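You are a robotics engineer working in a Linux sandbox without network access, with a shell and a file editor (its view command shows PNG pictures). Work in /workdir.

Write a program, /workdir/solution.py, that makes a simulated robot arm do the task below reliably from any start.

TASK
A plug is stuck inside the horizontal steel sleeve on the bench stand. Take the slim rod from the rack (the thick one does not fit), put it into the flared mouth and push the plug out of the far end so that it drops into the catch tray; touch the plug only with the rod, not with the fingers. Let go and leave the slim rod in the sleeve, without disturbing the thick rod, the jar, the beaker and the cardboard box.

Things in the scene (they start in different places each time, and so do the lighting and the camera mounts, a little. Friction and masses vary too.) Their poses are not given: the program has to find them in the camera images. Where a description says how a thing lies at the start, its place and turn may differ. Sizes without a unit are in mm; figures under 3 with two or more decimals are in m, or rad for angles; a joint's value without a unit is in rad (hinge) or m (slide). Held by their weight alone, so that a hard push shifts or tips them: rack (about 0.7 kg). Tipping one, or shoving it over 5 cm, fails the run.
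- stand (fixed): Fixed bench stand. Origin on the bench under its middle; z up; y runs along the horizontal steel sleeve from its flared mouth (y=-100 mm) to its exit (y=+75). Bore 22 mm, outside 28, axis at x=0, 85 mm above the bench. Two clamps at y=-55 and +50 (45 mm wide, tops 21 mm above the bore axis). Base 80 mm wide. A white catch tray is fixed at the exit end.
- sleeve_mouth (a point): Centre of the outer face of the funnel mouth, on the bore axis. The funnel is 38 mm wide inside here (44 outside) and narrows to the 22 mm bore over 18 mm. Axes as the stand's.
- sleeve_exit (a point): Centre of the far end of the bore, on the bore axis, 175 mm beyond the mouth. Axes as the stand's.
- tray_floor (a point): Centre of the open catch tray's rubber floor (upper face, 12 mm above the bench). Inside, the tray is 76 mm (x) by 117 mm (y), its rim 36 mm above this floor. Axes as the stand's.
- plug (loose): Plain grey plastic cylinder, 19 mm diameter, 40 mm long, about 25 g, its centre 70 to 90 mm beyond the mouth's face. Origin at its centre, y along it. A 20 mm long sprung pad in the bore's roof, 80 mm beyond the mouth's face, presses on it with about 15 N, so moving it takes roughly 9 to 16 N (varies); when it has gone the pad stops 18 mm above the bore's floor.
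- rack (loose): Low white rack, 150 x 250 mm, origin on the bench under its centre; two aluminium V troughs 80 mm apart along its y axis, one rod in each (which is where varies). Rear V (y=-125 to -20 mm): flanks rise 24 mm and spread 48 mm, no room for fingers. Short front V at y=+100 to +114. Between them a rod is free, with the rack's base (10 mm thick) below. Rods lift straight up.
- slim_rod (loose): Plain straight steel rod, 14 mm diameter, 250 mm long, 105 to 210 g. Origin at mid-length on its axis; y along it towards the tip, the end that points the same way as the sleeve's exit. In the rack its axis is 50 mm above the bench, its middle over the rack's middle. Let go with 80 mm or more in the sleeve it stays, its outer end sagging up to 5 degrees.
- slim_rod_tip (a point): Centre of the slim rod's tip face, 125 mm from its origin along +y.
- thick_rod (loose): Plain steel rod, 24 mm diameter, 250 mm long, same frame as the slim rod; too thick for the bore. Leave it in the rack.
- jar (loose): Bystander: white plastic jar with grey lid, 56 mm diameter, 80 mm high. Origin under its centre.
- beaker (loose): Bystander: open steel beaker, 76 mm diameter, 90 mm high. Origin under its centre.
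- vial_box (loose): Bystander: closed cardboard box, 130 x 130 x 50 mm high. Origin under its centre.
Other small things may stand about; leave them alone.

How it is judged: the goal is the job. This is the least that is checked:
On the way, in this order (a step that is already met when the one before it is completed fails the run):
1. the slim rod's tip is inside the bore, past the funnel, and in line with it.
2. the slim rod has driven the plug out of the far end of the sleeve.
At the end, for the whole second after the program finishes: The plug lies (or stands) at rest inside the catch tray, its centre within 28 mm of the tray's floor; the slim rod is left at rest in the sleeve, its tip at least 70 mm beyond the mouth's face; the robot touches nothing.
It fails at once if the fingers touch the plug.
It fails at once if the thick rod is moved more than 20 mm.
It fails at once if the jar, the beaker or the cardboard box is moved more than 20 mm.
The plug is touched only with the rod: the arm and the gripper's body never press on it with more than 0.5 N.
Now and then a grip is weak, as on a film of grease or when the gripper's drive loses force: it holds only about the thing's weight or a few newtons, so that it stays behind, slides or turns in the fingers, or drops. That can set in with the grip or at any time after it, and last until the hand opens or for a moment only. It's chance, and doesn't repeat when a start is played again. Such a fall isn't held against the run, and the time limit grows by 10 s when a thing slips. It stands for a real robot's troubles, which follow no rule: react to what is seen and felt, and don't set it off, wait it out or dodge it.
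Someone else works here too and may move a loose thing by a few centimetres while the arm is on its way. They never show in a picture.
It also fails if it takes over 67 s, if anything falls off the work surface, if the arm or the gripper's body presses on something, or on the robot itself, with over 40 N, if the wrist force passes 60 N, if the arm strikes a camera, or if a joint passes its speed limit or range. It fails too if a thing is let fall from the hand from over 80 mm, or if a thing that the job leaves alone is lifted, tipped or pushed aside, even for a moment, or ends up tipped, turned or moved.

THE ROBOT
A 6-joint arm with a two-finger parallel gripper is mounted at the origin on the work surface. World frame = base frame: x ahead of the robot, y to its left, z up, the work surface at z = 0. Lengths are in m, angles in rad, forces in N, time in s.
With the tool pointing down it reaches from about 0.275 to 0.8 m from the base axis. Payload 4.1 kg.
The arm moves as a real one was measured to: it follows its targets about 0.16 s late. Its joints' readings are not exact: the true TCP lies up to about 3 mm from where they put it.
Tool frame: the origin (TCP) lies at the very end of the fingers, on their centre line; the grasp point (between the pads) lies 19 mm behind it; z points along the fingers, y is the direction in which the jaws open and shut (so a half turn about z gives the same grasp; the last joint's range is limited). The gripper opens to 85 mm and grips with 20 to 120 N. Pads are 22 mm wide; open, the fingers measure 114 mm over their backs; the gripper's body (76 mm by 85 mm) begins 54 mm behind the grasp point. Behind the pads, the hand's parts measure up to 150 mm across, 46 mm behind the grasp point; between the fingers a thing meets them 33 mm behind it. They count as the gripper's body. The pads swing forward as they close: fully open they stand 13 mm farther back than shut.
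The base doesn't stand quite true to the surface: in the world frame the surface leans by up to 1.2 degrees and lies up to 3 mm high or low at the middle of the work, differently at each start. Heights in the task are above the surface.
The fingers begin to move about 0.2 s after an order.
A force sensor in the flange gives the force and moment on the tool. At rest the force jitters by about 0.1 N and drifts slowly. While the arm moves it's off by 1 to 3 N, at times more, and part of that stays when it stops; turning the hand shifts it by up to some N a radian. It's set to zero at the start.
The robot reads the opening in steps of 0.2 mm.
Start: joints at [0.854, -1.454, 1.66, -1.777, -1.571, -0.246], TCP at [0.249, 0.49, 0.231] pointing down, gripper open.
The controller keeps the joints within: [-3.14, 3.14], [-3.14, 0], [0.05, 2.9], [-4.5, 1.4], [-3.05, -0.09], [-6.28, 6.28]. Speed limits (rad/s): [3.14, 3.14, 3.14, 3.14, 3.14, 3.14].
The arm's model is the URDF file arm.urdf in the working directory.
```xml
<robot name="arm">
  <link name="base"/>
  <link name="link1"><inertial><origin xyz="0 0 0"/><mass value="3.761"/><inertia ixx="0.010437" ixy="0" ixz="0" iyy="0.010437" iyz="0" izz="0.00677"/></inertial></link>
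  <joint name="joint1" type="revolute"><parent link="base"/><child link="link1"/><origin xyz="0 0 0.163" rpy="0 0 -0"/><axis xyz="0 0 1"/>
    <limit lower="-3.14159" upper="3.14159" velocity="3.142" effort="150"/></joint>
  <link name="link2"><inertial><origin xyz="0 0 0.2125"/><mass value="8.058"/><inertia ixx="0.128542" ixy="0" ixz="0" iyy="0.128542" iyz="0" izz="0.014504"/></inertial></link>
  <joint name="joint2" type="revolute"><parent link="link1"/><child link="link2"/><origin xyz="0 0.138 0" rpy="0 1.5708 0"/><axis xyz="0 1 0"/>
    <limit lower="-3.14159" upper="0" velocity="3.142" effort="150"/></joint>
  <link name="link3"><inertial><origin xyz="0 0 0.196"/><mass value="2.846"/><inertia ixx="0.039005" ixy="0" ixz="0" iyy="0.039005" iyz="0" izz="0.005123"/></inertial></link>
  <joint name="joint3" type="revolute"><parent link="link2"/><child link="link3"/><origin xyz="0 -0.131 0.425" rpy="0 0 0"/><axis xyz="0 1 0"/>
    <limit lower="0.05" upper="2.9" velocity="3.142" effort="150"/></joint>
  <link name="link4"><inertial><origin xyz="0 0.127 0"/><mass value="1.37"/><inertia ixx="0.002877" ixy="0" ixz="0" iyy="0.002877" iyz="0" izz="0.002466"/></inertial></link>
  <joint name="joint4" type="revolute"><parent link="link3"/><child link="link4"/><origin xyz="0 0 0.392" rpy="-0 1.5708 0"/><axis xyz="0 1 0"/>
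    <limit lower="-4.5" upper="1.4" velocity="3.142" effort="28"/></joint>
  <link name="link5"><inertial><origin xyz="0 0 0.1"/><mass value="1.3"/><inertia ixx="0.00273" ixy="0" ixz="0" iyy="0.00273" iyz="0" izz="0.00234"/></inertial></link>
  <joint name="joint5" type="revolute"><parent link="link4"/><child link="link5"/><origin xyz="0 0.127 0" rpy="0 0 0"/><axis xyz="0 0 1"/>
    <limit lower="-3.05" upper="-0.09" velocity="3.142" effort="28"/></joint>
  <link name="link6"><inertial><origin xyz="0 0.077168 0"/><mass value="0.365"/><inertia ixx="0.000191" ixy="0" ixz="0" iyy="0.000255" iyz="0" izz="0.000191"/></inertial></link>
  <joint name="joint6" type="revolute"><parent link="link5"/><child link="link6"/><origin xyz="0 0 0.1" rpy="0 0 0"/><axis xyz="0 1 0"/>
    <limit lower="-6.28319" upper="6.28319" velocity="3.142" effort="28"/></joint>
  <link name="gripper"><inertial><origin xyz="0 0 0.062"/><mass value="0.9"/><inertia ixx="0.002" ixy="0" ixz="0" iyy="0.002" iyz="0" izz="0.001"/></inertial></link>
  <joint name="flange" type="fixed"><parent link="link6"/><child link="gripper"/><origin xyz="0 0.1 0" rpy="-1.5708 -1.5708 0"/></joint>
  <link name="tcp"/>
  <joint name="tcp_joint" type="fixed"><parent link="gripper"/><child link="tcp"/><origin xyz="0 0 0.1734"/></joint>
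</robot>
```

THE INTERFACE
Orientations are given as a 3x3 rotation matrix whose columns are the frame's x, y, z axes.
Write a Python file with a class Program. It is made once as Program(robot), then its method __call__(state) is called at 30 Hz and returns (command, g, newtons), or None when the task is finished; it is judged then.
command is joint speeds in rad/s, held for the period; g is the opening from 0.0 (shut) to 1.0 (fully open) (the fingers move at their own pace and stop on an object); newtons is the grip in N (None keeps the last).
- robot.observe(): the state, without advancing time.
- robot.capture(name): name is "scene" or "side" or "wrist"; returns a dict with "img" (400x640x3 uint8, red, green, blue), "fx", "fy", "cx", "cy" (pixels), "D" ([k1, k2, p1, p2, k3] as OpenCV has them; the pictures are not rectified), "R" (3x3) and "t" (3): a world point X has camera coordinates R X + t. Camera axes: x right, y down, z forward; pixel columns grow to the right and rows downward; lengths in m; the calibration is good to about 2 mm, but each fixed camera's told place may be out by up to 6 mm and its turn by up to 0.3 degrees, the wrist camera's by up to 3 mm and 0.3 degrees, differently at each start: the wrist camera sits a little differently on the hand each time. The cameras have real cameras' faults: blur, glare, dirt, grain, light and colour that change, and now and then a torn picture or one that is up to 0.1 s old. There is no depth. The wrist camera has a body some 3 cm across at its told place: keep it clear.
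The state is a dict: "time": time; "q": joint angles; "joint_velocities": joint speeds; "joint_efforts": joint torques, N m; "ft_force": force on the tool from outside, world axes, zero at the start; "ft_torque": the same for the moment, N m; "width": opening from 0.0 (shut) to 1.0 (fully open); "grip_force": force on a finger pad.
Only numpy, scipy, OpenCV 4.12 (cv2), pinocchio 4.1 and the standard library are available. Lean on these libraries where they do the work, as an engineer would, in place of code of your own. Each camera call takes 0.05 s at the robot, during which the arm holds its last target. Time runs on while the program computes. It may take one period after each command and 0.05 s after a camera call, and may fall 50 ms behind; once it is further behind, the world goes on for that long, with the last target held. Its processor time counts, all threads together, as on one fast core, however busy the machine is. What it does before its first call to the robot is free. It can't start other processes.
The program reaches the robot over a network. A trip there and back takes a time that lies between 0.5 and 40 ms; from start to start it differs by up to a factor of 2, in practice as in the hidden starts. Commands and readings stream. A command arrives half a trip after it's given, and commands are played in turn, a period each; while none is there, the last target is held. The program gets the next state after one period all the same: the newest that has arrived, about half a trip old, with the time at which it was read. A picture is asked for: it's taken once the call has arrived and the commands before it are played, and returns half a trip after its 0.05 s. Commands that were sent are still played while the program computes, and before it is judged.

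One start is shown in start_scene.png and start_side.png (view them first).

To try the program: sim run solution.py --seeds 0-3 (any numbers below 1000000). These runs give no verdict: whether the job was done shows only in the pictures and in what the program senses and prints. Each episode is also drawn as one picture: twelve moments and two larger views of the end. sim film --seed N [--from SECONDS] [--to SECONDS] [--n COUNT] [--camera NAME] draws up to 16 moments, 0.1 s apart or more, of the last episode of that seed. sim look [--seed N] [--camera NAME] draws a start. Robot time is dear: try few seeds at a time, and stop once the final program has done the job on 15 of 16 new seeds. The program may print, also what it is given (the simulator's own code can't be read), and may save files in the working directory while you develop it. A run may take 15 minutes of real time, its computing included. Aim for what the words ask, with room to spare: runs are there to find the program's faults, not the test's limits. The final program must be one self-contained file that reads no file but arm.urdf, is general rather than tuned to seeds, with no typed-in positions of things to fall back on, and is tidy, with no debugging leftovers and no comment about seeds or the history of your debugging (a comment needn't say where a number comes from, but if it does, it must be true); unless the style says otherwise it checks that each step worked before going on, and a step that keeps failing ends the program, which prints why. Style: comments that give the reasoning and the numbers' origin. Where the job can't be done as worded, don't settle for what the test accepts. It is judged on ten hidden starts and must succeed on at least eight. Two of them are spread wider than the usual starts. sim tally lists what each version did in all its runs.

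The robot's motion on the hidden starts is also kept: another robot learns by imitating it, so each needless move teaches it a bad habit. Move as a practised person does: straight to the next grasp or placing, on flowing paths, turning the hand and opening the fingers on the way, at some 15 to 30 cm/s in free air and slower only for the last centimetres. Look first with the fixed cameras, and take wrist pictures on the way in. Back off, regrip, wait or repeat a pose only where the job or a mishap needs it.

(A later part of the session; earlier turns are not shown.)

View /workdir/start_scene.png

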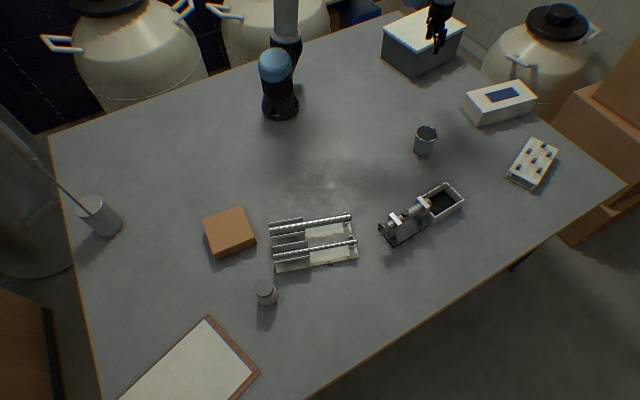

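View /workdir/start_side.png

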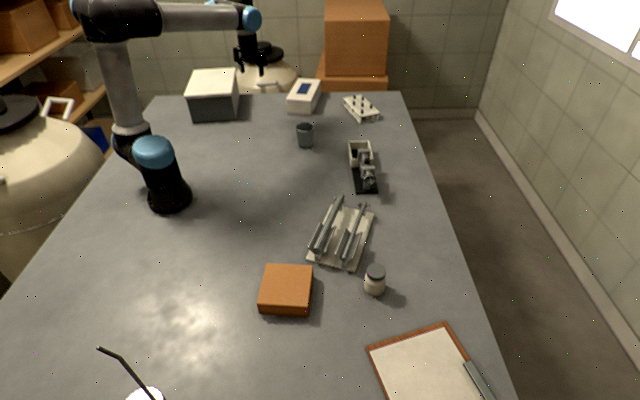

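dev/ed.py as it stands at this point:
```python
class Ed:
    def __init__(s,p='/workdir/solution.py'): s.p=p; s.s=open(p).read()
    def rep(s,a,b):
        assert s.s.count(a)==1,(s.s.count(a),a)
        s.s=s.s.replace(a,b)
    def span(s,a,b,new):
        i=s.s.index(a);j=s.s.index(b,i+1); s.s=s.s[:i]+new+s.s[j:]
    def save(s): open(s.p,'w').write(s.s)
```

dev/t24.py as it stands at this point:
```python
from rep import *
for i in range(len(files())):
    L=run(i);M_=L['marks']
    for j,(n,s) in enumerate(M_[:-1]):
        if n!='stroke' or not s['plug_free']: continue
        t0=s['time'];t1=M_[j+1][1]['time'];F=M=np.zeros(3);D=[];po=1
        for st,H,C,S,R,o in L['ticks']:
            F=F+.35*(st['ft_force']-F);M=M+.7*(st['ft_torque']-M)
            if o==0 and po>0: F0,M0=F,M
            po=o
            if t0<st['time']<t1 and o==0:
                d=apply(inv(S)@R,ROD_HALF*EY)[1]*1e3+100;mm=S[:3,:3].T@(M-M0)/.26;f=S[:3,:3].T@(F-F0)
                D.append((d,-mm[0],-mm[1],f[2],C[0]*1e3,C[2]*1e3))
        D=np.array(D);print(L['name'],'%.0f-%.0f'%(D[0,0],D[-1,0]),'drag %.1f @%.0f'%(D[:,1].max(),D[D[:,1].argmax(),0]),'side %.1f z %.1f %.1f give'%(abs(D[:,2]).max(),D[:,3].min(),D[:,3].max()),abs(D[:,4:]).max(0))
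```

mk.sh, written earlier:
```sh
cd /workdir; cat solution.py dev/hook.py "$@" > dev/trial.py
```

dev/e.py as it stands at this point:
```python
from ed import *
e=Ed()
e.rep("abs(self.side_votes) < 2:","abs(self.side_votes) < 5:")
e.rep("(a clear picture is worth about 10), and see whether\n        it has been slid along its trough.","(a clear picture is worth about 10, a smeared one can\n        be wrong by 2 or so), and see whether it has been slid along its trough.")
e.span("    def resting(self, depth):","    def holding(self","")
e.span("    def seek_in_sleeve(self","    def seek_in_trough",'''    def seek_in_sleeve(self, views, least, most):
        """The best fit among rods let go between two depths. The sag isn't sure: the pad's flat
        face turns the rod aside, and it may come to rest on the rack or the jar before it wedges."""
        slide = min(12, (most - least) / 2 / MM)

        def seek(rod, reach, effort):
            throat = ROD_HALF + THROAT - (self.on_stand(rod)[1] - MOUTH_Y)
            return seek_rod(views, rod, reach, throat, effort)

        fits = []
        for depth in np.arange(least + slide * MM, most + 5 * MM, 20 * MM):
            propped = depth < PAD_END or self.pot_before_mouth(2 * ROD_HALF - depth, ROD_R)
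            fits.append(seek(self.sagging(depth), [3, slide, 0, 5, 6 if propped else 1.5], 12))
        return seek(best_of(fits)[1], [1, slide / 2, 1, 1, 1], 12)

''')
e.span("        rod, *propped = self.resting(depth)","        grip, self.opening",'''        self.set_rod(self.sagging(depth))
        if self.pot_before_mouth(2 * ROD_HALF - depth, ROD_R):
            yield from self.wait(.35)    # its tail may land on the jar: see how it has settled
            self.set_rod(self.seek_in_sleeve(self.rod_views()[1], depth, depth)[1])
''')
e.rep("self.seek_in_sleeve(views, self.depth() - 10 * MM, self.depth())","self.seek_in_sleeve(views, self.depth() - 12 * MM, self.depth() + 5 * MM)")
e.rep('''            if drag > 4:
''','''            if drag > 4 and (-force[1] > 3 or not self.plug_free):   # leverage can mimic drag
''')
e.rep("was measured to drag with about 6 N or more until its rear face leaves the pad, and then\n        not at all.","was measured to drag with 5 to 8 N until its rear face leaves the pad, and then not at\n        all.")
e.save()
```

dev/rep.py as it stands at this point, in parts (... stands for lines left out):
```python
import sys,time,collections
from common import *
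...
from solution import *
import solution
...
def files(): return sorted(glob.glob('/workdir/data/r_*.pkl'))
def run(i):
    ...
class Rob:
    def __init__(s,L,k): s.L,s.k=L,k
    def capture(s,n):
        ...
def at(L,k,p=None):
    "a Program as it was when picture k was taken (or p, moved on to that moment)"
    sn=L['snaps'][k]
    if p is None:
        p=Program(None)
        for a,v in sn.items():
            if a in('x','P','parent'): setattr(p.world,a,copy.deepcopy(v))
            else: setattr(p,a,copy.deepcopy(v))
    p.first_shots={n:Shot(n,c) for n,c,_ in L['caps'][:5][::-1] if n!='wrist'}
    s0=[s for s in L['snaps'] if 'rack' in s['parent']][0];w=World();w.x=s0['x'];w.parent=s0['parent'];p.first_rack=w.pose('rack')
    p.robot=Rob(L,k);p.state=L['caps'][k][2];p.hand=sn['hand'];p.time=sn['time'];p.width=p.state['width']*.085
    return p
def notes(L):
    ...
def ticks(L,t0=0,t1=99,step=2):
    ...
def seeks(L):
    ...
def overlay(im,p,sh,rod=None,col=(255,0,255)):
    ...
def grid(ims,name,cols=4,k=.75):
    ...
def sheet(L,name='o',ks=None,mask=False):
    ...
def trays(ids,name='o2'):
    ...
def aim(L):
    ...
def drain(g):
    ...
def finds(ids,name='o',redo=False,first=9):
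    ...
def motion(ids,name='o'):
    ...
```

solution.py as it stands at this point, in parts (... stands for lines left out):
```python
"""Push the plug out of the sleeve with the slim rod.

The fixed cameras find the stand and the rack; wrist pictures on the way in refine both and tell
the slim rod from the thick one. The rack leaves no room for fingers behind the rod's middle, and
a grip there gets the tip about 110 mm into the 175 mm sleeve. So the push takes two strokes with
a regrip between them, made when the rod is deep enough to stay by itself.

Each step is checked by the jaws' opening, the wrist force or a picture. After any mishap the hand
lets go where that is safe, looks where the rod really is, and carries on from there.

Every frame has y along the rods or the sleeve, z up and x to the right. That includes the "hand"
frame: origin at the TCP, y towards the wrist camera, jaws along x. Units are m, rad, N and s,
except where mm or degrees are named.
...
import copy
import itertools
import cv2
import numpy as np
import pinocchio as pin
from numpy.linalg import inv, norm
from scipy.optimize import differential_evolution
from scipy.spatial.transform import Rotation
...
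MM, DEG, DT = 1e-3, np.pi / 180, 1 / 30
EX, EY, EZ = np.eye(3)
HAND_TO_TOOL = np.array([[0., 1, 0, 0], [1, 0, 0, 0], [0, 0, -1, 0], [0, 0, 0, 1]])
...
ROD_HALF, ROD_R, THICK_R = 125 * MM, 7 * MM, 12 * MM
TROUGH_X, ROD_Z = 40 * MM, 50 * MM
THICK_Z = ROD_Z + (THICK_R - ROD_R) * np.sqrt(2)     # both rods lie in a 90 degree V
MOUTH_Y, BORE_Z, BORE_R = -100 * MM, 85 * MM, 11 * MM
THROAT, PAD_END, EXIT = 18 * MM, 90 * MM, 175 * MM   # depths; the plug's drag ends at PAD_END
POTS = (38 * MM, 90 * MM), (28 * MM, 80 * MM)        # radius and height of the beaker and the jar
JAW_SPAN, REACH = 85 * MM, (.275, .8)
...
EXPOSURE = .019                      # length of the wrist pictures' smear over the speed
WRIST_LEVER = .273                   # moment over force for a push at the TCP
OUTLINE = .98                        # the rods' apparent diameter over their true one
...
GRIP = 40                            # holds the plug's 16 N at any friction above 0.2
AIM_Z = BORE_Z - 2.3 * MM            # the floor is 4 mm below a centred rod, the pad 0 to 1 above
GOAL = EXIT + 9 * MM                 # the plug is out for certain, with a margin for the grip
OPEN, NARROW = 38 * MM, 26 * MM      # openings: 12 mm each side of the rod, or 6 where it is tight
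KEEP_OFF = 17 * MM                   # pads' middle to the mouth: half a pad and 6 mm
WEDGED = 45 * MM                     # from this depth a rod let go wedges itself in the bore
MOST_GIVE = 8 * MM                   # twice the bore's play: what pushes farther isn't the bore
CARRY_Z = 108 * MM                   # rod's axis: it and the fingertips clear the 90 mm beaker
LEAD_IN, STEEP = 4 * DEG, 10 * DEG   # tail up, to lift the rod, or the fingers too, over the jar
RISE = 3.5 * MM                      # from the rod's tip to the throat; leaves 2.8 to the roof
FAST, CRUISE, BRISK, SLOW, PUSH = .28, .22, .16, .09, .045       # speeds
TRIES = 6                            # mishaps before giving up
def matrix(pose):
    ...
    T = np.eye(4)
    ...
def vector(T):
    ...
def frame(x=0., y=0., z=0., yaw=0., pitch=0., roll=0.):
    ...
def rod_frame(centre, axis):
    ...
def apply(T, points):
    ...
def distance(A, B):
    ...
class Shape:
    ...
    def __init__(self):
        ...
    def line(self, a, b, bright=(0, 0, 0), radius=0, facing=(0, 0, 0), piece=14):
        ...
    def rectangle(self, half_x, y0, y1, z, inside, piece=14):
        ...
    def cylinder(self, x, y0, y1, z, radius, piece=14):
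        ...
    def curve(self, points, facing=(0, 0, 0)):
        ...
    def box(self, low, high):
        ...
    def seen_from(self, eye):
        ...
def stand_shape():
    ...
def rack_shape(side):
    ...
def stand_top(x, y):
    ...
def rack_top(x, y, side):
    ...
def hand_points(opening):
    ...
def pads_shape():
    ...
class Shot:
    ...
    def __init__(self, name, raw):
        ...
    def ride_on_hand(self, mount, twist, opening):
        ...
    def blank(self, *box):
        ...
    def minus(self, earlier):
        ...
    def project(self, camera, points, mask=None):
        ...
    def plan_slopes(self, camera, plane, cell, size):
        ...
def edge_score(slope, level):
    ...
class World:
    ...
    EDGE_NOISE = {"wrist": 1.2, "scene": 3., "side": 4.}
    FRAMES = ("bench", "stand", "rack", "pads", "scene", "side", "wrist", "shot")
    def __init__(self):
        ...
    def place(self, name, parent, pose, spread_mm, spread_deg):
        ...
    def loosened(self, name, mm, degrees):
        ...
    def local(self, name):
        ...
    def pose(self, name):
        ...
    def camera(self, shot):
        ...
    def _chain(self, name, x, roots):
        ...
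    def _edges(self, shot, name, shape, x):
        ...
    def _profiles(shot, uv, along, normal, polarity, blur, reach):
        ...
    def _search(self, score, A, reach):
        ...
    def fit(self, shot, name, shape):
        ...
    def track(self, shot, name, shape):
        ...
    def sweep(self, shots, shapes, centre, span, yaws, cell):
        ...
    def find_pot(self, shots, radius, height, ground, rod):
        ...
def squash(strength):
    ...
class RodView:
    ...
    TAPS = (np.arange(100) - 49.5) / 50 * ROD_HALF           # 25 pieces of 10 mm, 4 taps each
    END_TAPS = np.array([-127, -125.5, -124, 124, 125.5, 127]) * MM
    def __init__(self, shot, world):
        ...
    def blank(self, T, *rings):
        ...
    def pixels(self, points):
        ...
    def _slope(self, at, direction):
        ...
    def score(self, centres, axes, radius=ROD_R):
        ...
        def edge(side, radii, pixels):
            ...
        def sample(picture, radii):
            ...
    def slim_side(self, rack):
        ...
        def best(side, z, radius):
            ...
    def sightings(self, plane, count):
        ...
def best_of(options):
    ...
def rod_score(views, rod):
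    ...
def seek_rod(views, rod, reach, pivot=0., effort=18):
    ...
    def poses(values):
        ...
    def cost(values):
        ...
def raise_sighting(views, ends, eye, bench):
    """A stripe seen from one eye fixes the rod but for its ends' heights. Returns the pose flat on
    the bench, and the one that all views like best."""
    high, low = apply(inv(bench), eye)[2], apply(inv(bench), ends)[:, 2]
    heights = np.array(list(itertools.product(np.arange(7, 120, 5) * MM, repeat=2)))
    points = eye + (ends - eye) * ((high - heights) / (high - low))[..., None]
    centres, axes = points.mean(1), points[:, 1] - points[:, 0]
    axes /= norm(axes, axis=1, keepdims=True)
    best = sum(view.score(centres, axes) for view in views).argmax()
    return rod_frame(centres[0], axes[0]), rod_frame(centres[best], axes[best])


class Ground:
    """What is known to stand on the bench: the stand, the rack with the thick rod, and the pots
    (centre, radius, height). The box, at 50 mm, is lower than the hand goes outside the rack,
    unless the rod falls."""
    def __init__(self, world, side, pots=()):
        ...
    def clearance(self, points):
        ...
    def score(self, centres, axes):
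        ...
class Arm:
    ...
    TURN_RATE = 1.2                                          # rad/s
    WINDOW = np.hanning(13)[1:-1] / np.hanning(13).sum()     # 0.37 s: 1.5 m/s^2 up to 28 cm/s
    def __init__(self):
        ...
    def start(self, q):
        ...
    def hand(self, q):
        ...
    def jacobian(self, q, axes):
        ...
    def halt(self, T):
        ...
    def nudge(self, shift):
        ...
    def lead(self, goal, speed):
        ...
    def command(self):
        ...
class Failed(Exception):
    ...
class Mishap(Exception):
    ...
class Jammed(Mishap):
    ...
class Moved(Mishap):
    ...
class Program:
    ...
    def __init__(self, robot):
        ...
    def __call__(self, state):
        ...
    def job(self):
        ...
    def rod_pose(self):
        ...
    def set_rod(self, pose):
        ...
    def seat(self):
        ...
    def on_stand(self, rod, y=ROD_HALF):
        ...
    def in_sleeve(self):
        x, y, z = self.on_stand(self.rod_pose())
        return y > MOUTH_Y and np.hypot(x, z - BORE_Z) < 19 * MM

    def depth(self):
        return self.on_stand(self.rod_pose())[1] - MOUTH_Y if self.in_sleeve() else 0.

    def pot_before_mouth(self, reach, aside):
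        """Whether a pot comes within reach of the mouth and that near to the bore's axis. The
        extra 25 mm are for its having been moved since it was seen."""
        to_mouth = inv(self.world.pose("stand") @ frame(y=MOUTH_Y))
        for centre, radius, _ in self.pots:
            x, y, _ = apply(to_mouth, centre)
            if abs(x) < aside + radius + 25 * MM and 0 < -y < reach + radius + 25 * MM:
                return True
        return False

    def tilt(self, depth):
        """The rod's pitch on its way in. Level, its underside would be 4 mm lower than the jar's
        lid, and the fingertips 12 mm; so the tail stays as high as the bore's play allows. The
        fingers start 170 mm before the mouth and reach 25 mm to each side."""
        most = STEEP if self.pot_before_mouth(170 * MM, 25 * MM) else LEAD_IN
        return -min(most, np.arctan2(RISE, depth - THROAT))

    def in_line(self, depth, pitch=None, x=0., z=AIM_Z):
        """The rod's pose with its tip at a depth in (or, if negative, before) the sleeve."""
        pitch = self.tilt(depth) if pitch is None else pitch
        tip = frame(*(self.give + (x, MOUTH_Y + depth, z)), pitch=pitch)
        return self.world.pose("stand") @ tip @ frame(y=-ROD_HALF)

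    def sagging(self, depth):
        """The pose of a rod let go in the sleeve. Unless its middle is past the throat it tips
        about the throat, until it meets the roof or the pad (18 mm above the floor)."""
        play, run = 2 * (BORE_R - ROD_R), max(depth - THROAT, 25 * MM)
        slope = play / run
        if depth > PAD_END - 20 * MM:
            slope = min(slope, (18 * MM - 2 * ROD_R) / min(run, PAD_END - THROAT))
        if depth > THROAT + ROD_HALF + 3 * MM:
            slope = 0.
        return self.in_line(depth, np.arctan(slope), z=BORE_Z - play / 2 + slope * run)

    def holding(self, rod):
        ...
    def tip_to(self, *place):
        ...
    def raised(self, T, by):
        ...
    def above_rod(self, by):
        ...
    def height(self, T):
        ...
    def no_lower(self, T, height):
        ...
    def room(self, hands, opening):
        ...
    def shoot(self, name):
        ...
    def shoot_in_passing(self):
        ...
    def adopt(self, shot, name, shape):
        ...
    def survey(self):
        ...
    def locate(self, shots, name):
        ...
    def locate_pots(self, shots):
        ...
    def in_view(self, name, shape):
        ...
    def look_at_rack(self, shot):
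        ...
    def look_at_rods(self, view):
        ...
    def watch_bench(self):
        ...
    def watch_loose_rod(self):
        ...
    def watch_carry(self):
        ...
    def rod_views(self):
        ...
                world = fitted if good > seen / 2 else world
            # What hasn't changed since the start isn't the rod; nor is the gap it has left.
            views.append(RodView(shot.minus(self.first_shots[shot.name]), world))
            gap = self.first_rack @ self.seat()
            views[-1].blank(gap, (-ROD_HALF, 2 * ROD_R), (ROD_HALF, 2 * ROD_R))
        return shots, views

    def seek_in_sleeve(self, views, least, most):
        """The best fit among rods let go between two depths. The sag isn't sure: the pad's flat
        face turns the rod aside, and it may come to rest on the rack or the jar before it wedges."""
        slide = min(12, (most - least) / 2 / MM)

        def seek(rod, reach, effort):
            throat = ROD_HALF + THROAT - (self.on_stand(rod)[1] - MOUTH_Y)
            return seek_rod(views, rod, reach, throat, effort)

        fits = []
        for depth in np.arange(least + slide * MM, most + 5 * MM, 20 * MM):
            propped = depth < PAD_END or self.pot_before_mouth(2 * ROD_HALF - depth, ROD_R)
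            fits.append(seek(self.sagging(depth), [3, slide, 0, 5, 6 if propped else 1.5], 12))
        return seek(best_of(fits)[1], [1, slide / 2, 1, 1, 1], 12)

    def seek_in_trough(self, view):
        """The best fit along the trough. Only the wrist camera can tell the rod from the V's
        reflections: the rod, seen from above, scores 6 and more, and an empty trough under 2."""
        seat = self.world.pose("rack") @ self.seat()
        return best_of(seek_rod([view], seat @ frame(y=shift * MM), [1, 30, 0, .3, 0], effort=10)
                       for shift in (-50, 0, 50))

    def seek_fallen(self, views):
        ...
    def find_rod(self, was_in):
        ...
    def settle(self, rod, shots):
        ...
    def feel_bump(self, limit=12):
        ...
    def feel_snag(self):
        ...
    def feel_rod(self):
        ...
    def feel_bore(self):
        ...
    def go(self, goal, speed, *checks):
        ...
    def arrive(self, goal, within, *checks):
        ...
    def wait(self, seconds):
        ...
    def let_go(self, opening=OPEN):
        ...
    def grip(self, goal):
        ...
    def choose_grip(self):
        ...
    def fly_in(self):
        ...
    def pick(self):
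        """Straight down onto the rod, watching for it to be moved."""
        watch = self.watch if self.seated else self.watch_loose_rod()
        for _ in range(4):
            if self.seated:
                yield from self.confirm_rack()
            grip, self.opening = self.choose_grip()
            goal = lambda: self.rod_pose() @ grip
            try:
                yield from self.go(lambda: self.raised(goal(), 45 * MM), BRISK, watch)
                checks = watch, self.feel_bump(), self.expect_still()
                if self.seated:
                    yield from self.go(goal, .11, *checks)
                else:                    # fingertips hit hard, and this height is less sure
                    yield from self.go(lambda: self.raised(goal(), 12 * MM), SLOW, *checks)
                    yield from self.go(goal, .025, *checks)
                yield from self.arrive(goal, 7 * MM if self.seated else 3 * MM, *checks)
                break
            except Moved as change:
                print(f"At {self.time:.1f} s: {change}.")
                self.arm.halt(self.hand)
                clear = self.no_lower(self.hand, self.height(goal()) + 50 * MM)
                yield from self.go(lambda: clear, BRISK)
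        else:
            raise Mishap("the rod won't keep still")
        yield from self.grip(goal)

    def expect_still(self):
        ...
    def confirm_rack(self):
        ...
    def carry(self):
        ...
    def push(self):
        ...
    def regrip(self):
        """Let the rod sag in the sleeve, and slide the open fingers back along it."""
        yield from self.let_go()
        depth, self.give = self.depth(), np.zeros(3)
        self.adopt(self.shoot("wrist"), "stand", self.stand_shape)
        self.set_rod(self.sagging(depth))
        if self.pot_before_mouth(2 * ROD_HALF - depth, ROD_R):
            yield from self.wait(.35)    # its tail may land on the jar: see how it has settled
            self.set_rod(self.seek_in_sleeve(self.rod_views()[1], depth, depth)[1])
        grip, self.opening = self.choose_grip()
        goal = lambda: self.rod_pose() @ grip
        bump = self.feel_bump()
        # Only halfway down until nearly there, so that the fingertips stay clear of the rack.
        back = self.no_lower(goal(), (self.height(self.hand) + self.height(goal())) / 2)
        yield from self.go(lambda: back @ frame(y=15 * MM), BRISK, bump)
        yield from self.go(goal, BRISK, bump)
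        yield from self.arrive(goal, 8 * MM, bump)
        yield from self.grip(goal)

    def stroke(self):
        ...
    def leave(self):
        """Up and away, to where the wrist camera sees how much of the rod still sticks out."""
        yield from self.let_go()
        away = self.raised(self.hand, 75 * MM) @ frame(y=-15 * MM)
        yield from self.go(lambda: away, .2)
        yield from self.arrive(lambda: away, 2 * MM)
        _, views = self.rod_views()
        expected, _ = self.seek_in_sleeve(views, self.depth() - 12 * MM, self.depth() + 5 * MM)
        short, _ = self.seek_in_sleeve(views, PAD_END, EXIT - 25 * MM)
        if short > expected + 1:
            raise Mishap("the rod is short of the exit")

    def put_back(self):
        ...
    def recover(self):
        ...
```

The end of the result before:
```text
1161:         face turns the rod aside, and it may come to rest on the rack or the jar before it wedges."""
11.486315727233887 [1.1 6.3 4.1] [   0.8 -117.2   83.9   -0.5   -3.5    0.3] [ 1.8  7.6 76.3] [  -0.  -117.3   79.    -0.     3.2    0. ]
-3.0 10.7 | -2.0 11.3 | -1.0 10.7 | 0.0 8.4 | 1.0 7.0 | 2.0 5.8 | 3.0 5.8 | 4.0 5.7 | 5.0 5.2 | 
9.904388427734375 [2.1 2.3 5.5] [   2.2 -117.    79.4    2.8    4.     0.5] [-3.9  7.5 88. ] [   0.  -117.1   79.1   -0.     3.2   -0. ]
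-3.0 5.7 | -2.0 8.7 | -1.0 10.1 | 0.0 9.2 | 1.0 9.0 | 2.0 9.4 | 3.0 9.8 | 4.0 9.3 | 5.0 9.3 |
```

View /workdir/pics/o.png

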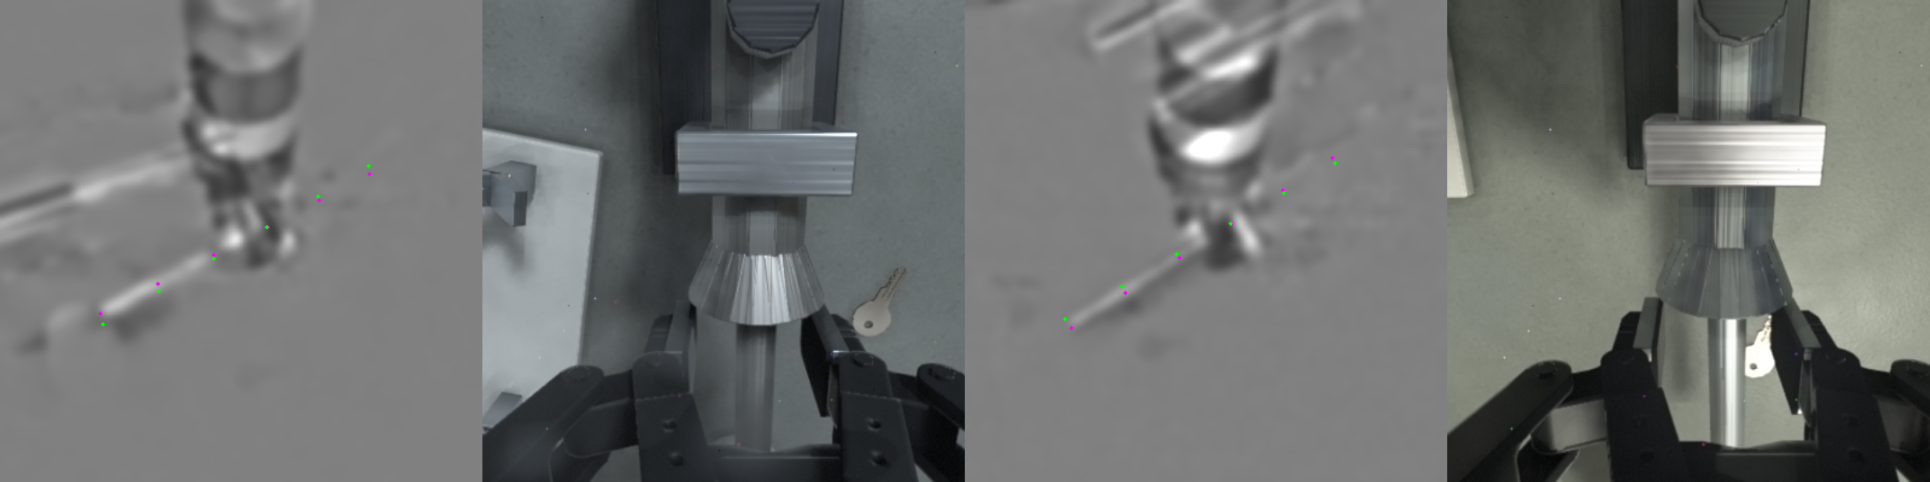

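```bash
cd /workdir/dev; export OMP_NUM_THREADS=1 OPENBLAS_NUM_THREADS=1; cat > e.py <<'E'
from ed import *
e=Ed();old=open('v21.txt').read()
e.span("    def seek_in_sleeve(self","    def seek_in_trough",old[old.index("    def seek_in_sleeve(self"):old.index("    def seek_in_trough")])
e.rep("self.seek_in_sleeve(views, self.depth() - 12 * MM, self.depth() + 5 * MM)","self.seek_in_sleeve(views, self.depth() - 10 * MM, self.depth())")
e.span("        if self.pot_before_mouth(2 * ROD_HALF - depth, ROD_R):\n            yield","        grip, self.opening","")
e.span("    def pot_before_mouth(self","    def in_line(self",'''    def pot_gap(self, reach):
        """How near the pots come, seen from above, to the bore's axis within reach before the
        mouth. Negative if one stands under it."""
        to_mouth = inv(self.world.pose("stand") @ frame(y=MOUTH_Y))
        gaps = []
        for centre, radius, _ in self.pots:
            x, y, _ = apply(to_mouth, centre)
            gaps.append(np.hypot(x, y - np.clip(y, -reach, 0)) - radius)
        return min(gaps)

    def tilt(self, depth):
        """The rod's pitch on its way in. Level, its underside would be 4 mm lower than the jar's
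        lid and the fingertips 12 mm, so the tail is kept high while the bore's play allows. The
        fingers start 170 mm before the mouth and reach 25 mm to each side; 25 more are in case
        the jar has been moved."""
        most = STEEP if self.pot_gap(170 * MM) < 50 * MM else LEAD_IN
        return -min(most, np.arctan2(RISE, depth - THROAT))

''')
e.rep('''        return self.in_line(depth, np.arctan(slope), z=BORE_Z - play / 2 + slope * run)
''','''        # A tail that lands on the jar stays 6 mm higher than the tip. Within the 10 mm to which
        # the jar's place is known, a pose between the two is near enough to either.
        slope = np.interp(self.pot_gap(2 * ROD_HALF - depth), [-10 * MM, 10 * MM],
                          [-6 * MM / (2 * ROD_HALF), slope])
        return self.in_line(depth, np.arctan(slope), z=BORE_Z - play / 2 + max(slope, 0) * run)
''')
e.save()
r=Ed('rep.py');r.rep("    p.robot=Rob(L,k);","    p.pots=p.pots or [(np.array([9.,9,0]),.03,.08)]\n    p.robot=Rob(L,k);");r.save()
E
python3 e.py; cd ..; awk 'length>100{print FNR": "$0}' solution.py; grep -n "pot_before\|resting" solution.py; cat > dev/mid.py <<'E'
class Program(Logged):
    """Worst case of the blend: the jar is believed to be right at the tail's end."""
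    def pot_gap(s, reach):
        return 0. if abs(reach - .142) < .012 else super().pot_gap(reach)
E
sh dev/mk.sh; sim run dev/trial.py --seeds 114 | grep -v drawn; sh dev/mk.sh dev/mid.py;  sim run dev/trial.py --seeds 114,39 | grep -v drawn; sim tally | tail -3; cd dev; python3 t24.py | tail -3;  python3 -c "
from rep import *
trays([-3,-2,-1])"
```

View /workdir/pics/o2.png

```text
seed 114: ran (16.82 s, 0.33 s of it while the program computed)
  peaks (forces smoothed over 0.04 s; joint_speed as a share of its limit): {'wrist_N': 5.81, 'joint_speed': 0.29}
  printed:
    Done at 13.9 s: the rod's tip is past the sleeve's exit.
    442388 pick@3.9 carry@5.7 stroke@7.2 stroke@11.3 leave@12.9 jar [  -4. -162.]
1 run
seed 114: ran (21.84 s, 0.77 s of it while the program computed)
  peaks (forces smoothed over 0.04 s; joint_speed as a share of its limit): {'wrist_N': 9.51, 'joint_speed': 0.29}
  printed:
    At 12.3 s: the plug didn't come free: the rod slides in the fingers.
    Done at 18.8 s: the rod's tip is past the sleeve's exit.
    984469 pick@3.9 carry@5.7 stroke@7.2 stroke@11.3 recover@12.3 find_rod@14.0 [True seated=False depth=142 [ 613. -141.   79.    2.   -0.]] pick@15.1 stroke@16.7 leave@17.8 jar [  -5. -162.]
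seed 39: ran (17.42 s, 0.26 s of it while the program computed)
  peaks (forces smoothed over 0.04 s; joint_speed as a share of its limit): {'wrist_N': 5.67, 'joint_speed': 0.25}
  printed:
    Done at 14.5 s: the rod's tip is past the sleeve's exit.
    078022 pick@2.9 carry@4.9 stroke@7.8 stroke@11.9 leave@13.5 jar [ -33. -192.]
2 run
version 23, dev/trial.py: 1 runs, on seeds 114; peak wrist force 6 N, highest fall 34 mm, largest shift of a thing to be left alone 0 mm
version 24, dev/trial.py: 2 runs, on seeds 39,114; peak wrist force 10 N, highest fall 30 mm, largest shift of a thing to be left alone 0 mm
The program as it stands hasn't run.
078022 108-181 drag 0.2 @108 side 0.2 z -2.4 0.3 give [0. 0.]
984469 108-142 drag 3.9 @142 side 0.1 z -4.0 0.9 give [0. 0.]
984469 142-181 drag 0.2 @144 side 0.2 z -1.8 -0.5 give [0. 0.]
```

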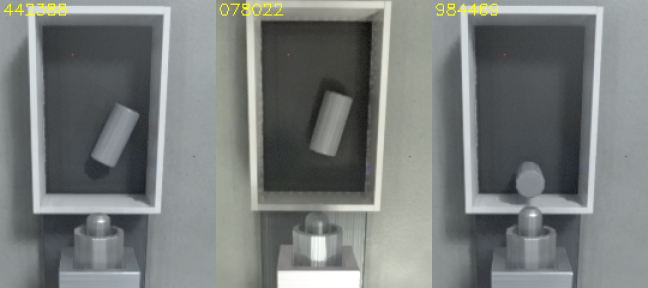

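```bash
cd /workdir/dev; cat > e.py <<'E'
from ed import *
e=Ed()
e.rep('''Within the 10 mm to which
        # the jar's place is known, a pose between the two is near enough to either.''','''The jar's place is known
        # to about 10 mm; within that, a pose between the two is near enough to grip either by.''')
e.rep('''The box, at 50 mm, is lower than the hand goes outside the rack,
    unless the rod falls."""''','''The 50 mm box is left out: outside the rack, only a fallen rod brings
    the hand that low."""''')
e.rep('''The fixed cameras find the stand and the rack; wrist pictures on the way in refine both and tell
the slim rod from the thick one. The rack leaves no room for fingers behind the rod's middle, and
a grip there gets the tip about 110 mm into the 175 mm sleeve. So the push takes two strokes with
a regrip between them, made when the rod is deep enough to stay by itself.
''','''The fixed cameras find the stand, the rack and the "pots" (jar and beaker); wrist pictures on the
way in refine the first two and tell the slim rod from the thick one. The rack leaves no room for
fingers behind the rod's middle, and a grip there gets the tip about 110 mm into the 175 mm sleeve.
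So the push takes two strokes, with a regrip made when the rod is deep enough to stay by itself.
''')
e.save()
E
python3 e.py; cd ..; awk 'length>100{print FNR": "$0}' solution.py; python3 - <<'E'
import numpy as np
for cap in(4,10):
    f=lambda d:np.minimum(np.radians(cap),np.arctan2(3.5,d-18))
    for K in([8,38,46,56,68,90,110],[120,128,184]):
        d=np.linspace(K[0],K[-1],500);print(cap,np.abs((np.tan(np.interp(d,K,f(np.array(K,float))))-np.tan(f(d)))*(d-18)).max())
E
sed -n '/def pot_gap/,/def holding/p;/def regrip/,/def leave/p' solution.py
```

```text
4 0.1150017926582822
4 0.15016842912069994
10 0.11722218118428732
10 0.15016842912069994
    def pot_gap(self, reach):
        """How near the pots come, seen from above, to the bore's axis within reach before the
        mouth. Negative if one stands under it."""
        to_mouth = inv(self.world.pose("stand") @ frame(y=MOUTH_Y))
        gaps = []
        for centre, radius, _ in self.pots:
            x, y, _ = apply(to_mouth, centre)
            gaps.append(np.hypot(x, y - np.clip(y, -reach, 0)) - radius)
        return min(gaps)

    def tilt(self, depth):
        """The rod's pitch on its way in. Level, its underside would be 4 mm lower than the jar's
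        lid and the fingertips 12 mm, so the tail is kept high while the bore's play allows. The
        fingers start 170 mm before the mouth and reach 25 mm to each side; 25 more are in case
        the jar has been moved."""
        most = STEEP if self.pot_gap(170 * MM) < 50 * MM else LEAD_IN
        return -min(most, np.arctan2(RISE, depth - THROAT))

    def in_line(self, depth, pitch=None, x=0., z=AIM_Z):
        """The rod's pose with its tip at a depth in (or, if negative, before) the sleeve."""
        pitch = self.tilt(depth) if pitch is None else pitch
        tip = frame(*(self.give + (x, MOUTH_Y + depth, z)), pitch=pitch)
        return self.world.pose("stand") @ tip @ frame(y=-ROD_HALF)

    def sagging(self, depth):
        """The pose of a rod let go in the sleeve. Unless its middle is past the throat it tips
        about the throat, until it meets the roof or the pad (18 mm above the floor)."""
        play, run = 2 * (BORE_R - ROD_R), max(depth - THROAT, 25 * MM)
        slope = play / run
        if depth > PAD_END - 20 * MM:
            slope = min(slope, (18 * MM - 2 * ROD_R) / min(run, PAD_END - THROAT))
        if depth > THROAT + ROD_HALF + 3 * MM:
            slope = 0.
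        # A tail that lands on the jar stays 6 mm higher than the tip. The jar's place is known
        # to about 10 mm; within that, a pose between the two is near enough to grip either by.
        slope = np.interp(self.pot_gap(2 * ROD_HALF - depth), [-10 * MM, 10 * MM],
                          [-6 * MM / (2 * ROD_HALF), slope])
        return self.in_line(depth, np.arctan(slope), z=BORE_Z - play / 2 + max(slope, 0) * run)

    def holding(self, rod):
    def regrip(self):
        """Let the rod sag in the sleeve, and slide the open fingers back along it."""
        yield from self.let_go()
        depth, self.give = self.depth(), np.zeros(3)
        self.adopt(self.shoot("wrist"), "stand", self.stand_shape)
        self.set_rod(self.sagging(depth))
        grip, self.opening = self.choose_grip()
        goal = lambda: self.rod_pose() @ grip
        bump = self.feel_bump()
        # Only halfway down until nearly there, so that the fingertips stay clear of the rack.
        back = self.no_lower(goal(), (self.height(self.hand) + self.height(goal())) / 2)
        yield from self.go(lambda: back @ frame(y=15 * MM), BRISK, bump)
        yield from self.go(goal, BRISK, bump)
        yield from self.arrive(goal, 8 * MM, bump)
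        yield from self.grip(goal)

    def stroke(self):
        """Push until the pads are near the mouth or the goal is reached. The first leg lifts a
        sagging rod; the knots follow the tilt's curve to within 0.2 mm at the throat."""
        end = min(GOAL, ROD_HALF + self.held[1, 3] - KEEP_OFF)
        knots = THROAT + np.array([20, 28, 38, 50, 72, 110]) * MM
        for retries in (2, 1, 0):
            checks = self.feel_rod(), self.feel_bore()
            first = min(end, max(8 * MM, self.depth() + (12 * MM if self.plug_free else 0)))
            try:
                yield from self.go(self.tip_to(first), .055, *checks)
                for depth in (*knots[(knots > first + 4 * MM) & (knots < end - 4 * MM)], end):
                    speed = .07 if self.plug_free else .06 if depth < WEDGED + 5 * MM else PUSH
                    yield from self.go(self.tip_to(depth), speed, *checks)
                yield from self.arrive(self.tip_to(end), 2.5 * MM, *checks)
                break
            except Jammed as jam:
                # Inside, the one edge to catch on is the pad's in the roof: try again lower.
                depth = self.depth()
                if not retries or depth < WEDGED:
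                    raise
                print(f"At {self.time:.1f} s: {jam}; trying lower.")
                self.arm.halt(self.hand)
                self.give = self.give - 1.5 * MM * EZ
                back = self.tip_to(depth - 12 * MM)
                yield from self.go(back, .06)
                yield from self.arrive(back, 3 * MM)

    def leave(self):
```

```bash
cd /workdir; md5sum solution.py; sim run solution.py --seeds 116-123 | grep -v -e drawn -e printed; sim tally | tail -1
```

```text
502656aef21bd63af75dfa6b217dd245  solution.py
seed 116: ran (16.59 s, 0.53 s of it while the program computed)
  peaks (forces smoothed over 0.04 s; joint_speed as a share of its limit): {'wrist_N': 7.77, 'joint_speed': 0.23}
    Done at 14.8 s: the rod's tip is past the sleeve's exit.
seed 117: ran (16.43 s, 0.67 s of it while the program computed)
  peaks (forces smoothed over 0.04 s; joint_speed as a share of its limit): {'wrist_N': 5.95, 'joint_speed': 0.35}
    Done at 14.7 s: the rod's tip is past the sleeve's exit.
seed 118: ran (16.62 s, 0.61 s of it while the program computed)
  peaks (forces smoothed over 0.04 s; joint_speed as a share of its limit): {'wrist_N': 7.67, 'joint_speed': 0.26}
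    Done at 14.9 s: the rod's tip is past the sleeve's exit.
seed 119: ran (15.57 s, 0.47 s of it while the program computed)
  peaks (forces smoothed over 0.04 s; joint_speed as a share of its limit): {'wrist_N': 5.86, 'joint_speed': 0.26}
    Done at 13.8 s: the rod's tip is past the sleeve's exit.
seed 120: ran (15.21 s, 0.51 s of it while the program computed)
  peaks (forces smoothed over 0.04 s; joint_speed as a share of its limit): {'wrist_N': 5.57, 'joint_speed': 0.29}
    Done at 13.4 s: the rod's tip is past the sleeve's exit.
seed 121: ran (15.75 s, 0.53 s of it while the program computed)
  peaks (forces smoothed over 0.04 s; joint_speed as a share of its limit): {'wrist_N': 7.44, 'joint_speed': 0.26}
    Done at 14.0 s: the rod's tip is past the sleeve's exit.
seed 122: ran (15.61 s, 0.54 s of it while the program computed)
  peaks (forces smoothed over 0.04 s; joint_speed as a share of its limit): {'wrist_N': 6.43, 'joint_speed': 0.3}
    Done at 13.8 s: the rod's tip is past the sleeve's exit.
seed 123: ran (15.68 s, 0.45 s of it while the program computed)
  peaks (forces smoothed over 0.04 s; joint_speed as a share of its limit): {'wrist_N': 7.4, 'joint_speed': 0.25}
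    Done at 13.9 s: the rod's tip is past the sleeve's exit.
8 run
version 25, solution.py as it stands: 8 runs, on seeds 116-123; peak wrist force 8 N, highest fall 35 mm, largest shift of a thing to be left alone 0 mm
```

```bash
cd /workdir; sim run solution.py --seeds 124-131 | grep -v -e drawn -e printed; sim tally | tail -1; python3 - <<'E'
import cv2,glob,numpy as np,os
ims=[]
for s in range(116,132):
    im=cv2.imread(max(glob.glob('pics/film_*_%d.png'%s),key=os.path.getmtime))
    a=im[675:1125,170:470];b=cv2.resize(im[510:640,960:1150],(300,205),interpolation=cv2.INTER_CUBIC);c=cv2.resize(im[60:190,60:250],(300,205),interpolation=cv2.INTER_CUBIC)
    t=np.vstack([c,b,a[:380]]).copy();cv2.putText(t,str(s),(4,20),0,.7,(0,255,255),2);ims.append(t)
cv2.imwrite('pics/o.png',cv2.resize(np.vstack([np.hstack(ims[:8]),np.hstack(ims[8:])]),None,fx=.8,fy=.8,interpolation=cv2.INTER_AREA))
E
```

View /workdir/pics/o.png

```text
seed 124: ran (14.82 s, 0.49 s of it while the program computed)
  peaks (forces smoothed over 0.04 s; joint_speed as a share of its limit): {'wrist_N': 7.77, 'joint_speed': 0.34}
    Done at 13.1 s: the rod's tip is past the sleeve's exit.
seed 125: ran (16.21 s, 0.47 s of it while the program computed)
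  peaks (forces smoothed over 0.04 s; joint_speed as a share of its limit): {'wrist_N': 7.56, 'joint_speed': 0.27}
    Done at 14.4 s: the rod's tip is past the sleeve's exit.
seed 126: ran (15.17 s, 0.59 s of it while the program computed)
  peaks (forces smoothed over 0.04 s; joint_speed as a share of its limit): {'wrist_N': 8.1, 'joint_speed': 0.32}
    Done at 13.3 s: the rod's tip is past the sleeve's exit.
seed 127: ran (16.22 s, 0.49 s of it while the program computed)
  peaks (forces smoothed over 0.04 s; joint_speed as a share of its limit): {'wrist_N': 7.59, 'joint_speed': 0.29}
    Done at 14.4 s: the rod's tip is past the sleeve's exit.
seed 128: ran (15.64 s, 0.56 s of it while the program computed)
  peaks (forces smoothed over 0.04 s; joint_speed as a share of its limit): {'wrist_N': 7.79, 'joint_speed': 0.21}
    Done at 13.9 s: the rod's tip is past the sleeve's exit.
seed 129: ran (15.01 s, 0.49 s of it while the program computed)
  peaks (forces smoothed over 0.04 s; joint_speed as a share of its limit): {'wrist_N': 6.57, 'joint_speed': 0.29}
    Done at 13.2 s: the rod's tip is past the sleeve's exit.
seed 130: ran (15.84 s, 0.53 s of it while the program computed)
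  peaks (forces smoothed over 0.04 s; joint_speed as a share of its limit): {'wrist_N': 6.66, 'joint_speed': 0.31}
    Done at 14.1 s: the rod's tip is past the sleeve's exit.
seed 131: ran (15.85 s, 0.54 s of it while the program computed)
  peaks (forces smoothed over 0.04 s; joint_speed as a share of its limit): {'wrist_N': 5.61, 'joint_speed': 0.23}
    Done at 14.1 s: the rod's tip is past the sleeve's exit.
8 run
version 25, solution.py as it stands: 16 runs, on seeds 116-131; peak wrist force 8 N, highest fall 36 mm, largest shift of a thing to be left alone 0 mm
```

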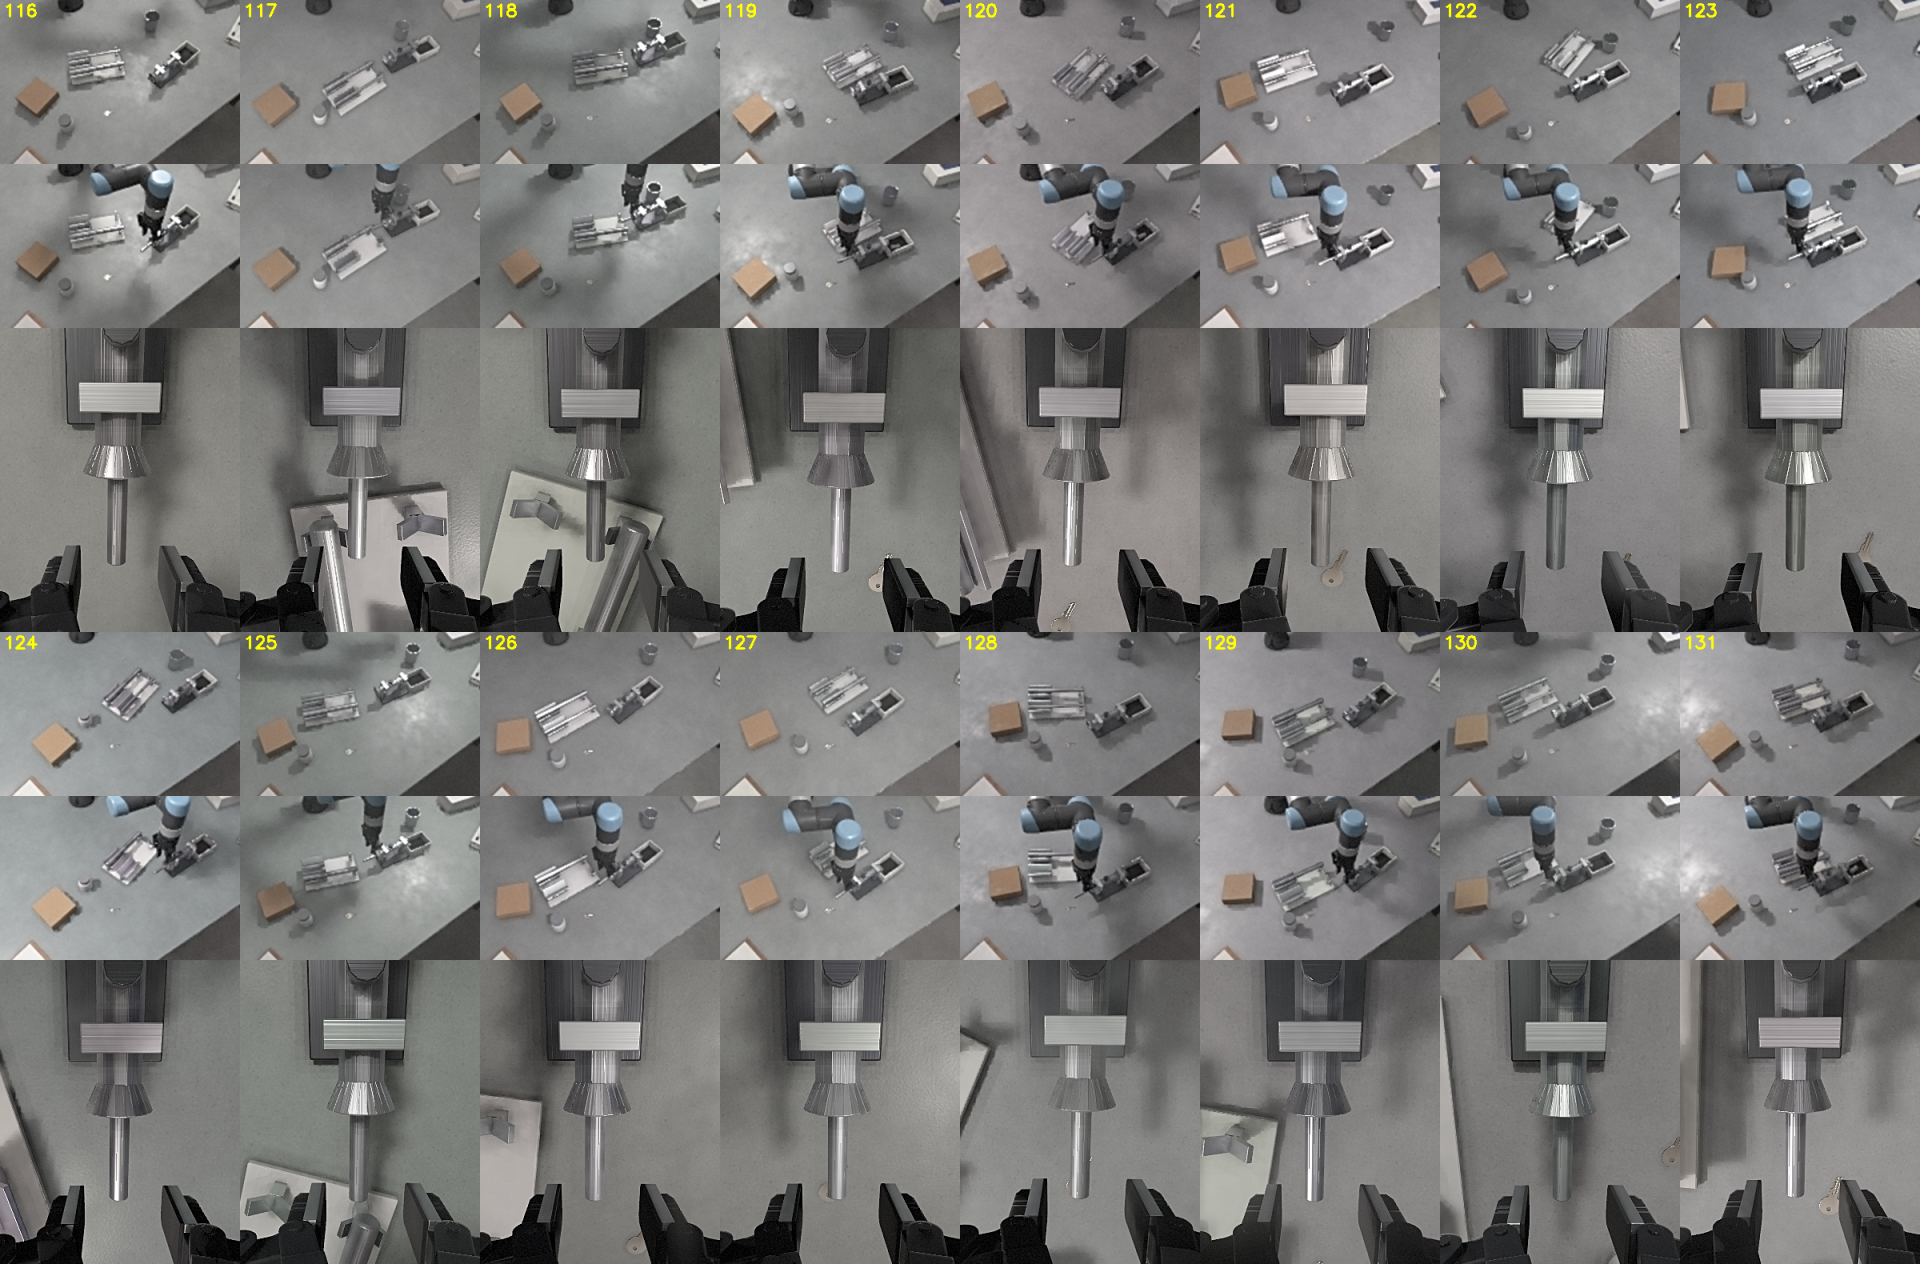

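```bash
cd /workdir/dev; export OMP_NUM_THREADS=1 OPENBLAS_NUM_THREADS=1; cat > t33.py <<'E'
from rep import *
for i in '098629 237144 635686 983776 737417 908358 019088 239957 836846 264856 168701 702785 694023 635827 319839 620208'.split():
    L=run(i);k=[s['n'] for n,s in L['marks'] if n=='find_rod'][0];p=at(L,k);p.locate_pots(list(p.first_shots.values()));j=[c for c,_,_ in p.pots]
    ok=drain(p.find_rod(p.depth()));p.give=np.zeros(3)
    try:g=(vector(p.choose_grip()[0])*U)[[1,2,5]]
    except Failed as f:g=f
    print(i,ok,p.seated,(vector(p.rod_pose())*U)[:5],'depth %.0f'%(p.depth()*1e3),g,'pots moved',np.array([norm(a-b[0]) for a,b in zip(j,p.pots)])*1e3)
E
python3 t33.py; cd ..; md5sum solution.py; sim tally | tail -13
```

```text
098629 True False [611.8 -48.3   3.4  -3.5   1.3] depth 0 [-2.  -5.5  0. ] pots moved [6. 3.]
237144 True False [ 600.5 -230.     5.8   -8.1    0.1] depth 0 [25.  -5.5  0. ] pots moved [6.7 3.2]
635686 True False [597.9  16.7   6.6   8.1   0.6] depth 0 [-70.   -5.4 -10. ] pots moved [0.2 3.2]
983776 True False [630.8 -58.6   1.9  -6.6  -0.2] depth 0 [-2.  -5.5  0. ] pots moved [0.2 0.3]
737417 True False [380.3  42.9   4.1 -23.8   0.7] depth 0 [-2.  -5.5  0. ] pots moved [4.2 0.1]
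908358 True False [ 603.5 -115.9   28.1   -0.3   10.8] depth 0 [ -2. -15.   0.] pots moved [3.  0.1]
019088 True False [685.   71.8   9.2 -32.2  -2.7] depth 0 [-2.  -5.4 10. ] pots moved [3. 0.]
239957 True False [ 630.7 -110.2    4.9   -2.7   -0.3] depth 0 [-2.  -5.5  0. ] pots moved [0.  0.1]
836846 True False [662.2 -84.6   3.9   6.7   0.5] depth 0 [-2.  -5.5  0. ] pots moved [3.  0.3]
264856 False False [ 607.6 -171.6   90.    -7.1  -39.9] depth 0 [ -2. -15.   0.] pots moved [0. 0.]
168701 True False [ 605.1 -123.1    4.5    1.1   -0.4] depth 0 [-70.   -5.5   0. ] pots moved [3.  4.2]
702785 True False [ 606.5 -123.2   27.2    0.7   11.2] depth 0 [ -2. -12.   0.] pots moved [3.  0.1]
694023 True False [ 607.3 -121.4    4.7    3.4   -0.4] depth 0 [-70.   -5.5   0. ] pots moved [0.8 4.3]
635827 True False [541.4  49.7  71.7  -4.9   4.1] depth 90 [-76. -15.   0.] pots moved [0. 0.]
319839 True False [599.  -98.8  63.5  -8.7  10.6] depth 63 [-76. -15.   0.] pots moved [0. 0.]
620208 True True [ 526.2 -126.8   48.1    7.    -1. ] depth 0 [ -2. -15.   0.] pots moved [0. 0.]
502656aef21bd63af75dfa6b217dd245  solution.py
versions 1-13: 57 runs
version 14, dev/trial.py: 4 runs, on seeds 35-38; peak wrist force 14 N, highest fall 63 mm, largest shift of a thing to be left alone 6 mm
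version 15, dev/trial.py: 2 runs, on seeds 39-40; peak wrist force 6 N, highest fall 25 mm, largest shift of a thing to be left alone 0 mm
version 16, dev/trial.py: 3 runs, on seeds 41-43; peak wrist force 7 N, highest fall 35 mm, largest shift of a thing to be left alone 0 mm
version 17, dev/trial.py: 1 runs, on seeds 44; peak wrist force 19 N, highest fall 35 mm, largest shift of a thing to be left alone 0 mm
version 18, dev/trial.py: 1 runs, on seeds 45; peak wrist force 7 N, highest fall 26 mm, largest shift of a thing to be left alone 0 mm
version 19, dev/trial.py: 2 runs, on seeds 37,46; peak wrist force 17 N, highest fall 58 mm, largest shift of a thing to be left alone 2 mm
version 20, dev/trial.py: 4 runs, on seeds 37,46-48; peak wrist force 18 N, highest fall 82 mm, largest shift of a thing to be left alone 0 mm
version 21, solution.py: 16 runs, on seeds 100-115; peak wrist force 27 N, highest fall 35 mm, largest shift of a thing to be left alone 46 mm
version 22, dev/trial.py: 3 runs, on seeds 39,100,114; peak wrist force 12 N, highest fall 29 mm, largest shift of a thing to be left alone 1 mm
version 23, dev/trial.py: 1 runs, on seeds 114; peak wrist force 6 N, highest fall 34 mm, largest shift of a thing to be left alone 0 mm
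version 24, dev/trial.py: 2 runs, on seeds 39,114; peak wrist force 10 N, highest fall 30 mm, largest shift of a thing to be left alone 0 mm
version 25, solution.py as it stands: 16 runs, on seeds 116-131; peak wrist force 8 N, highest fall 36 mm, largest shift of a thing to be left alone 0 mm
```

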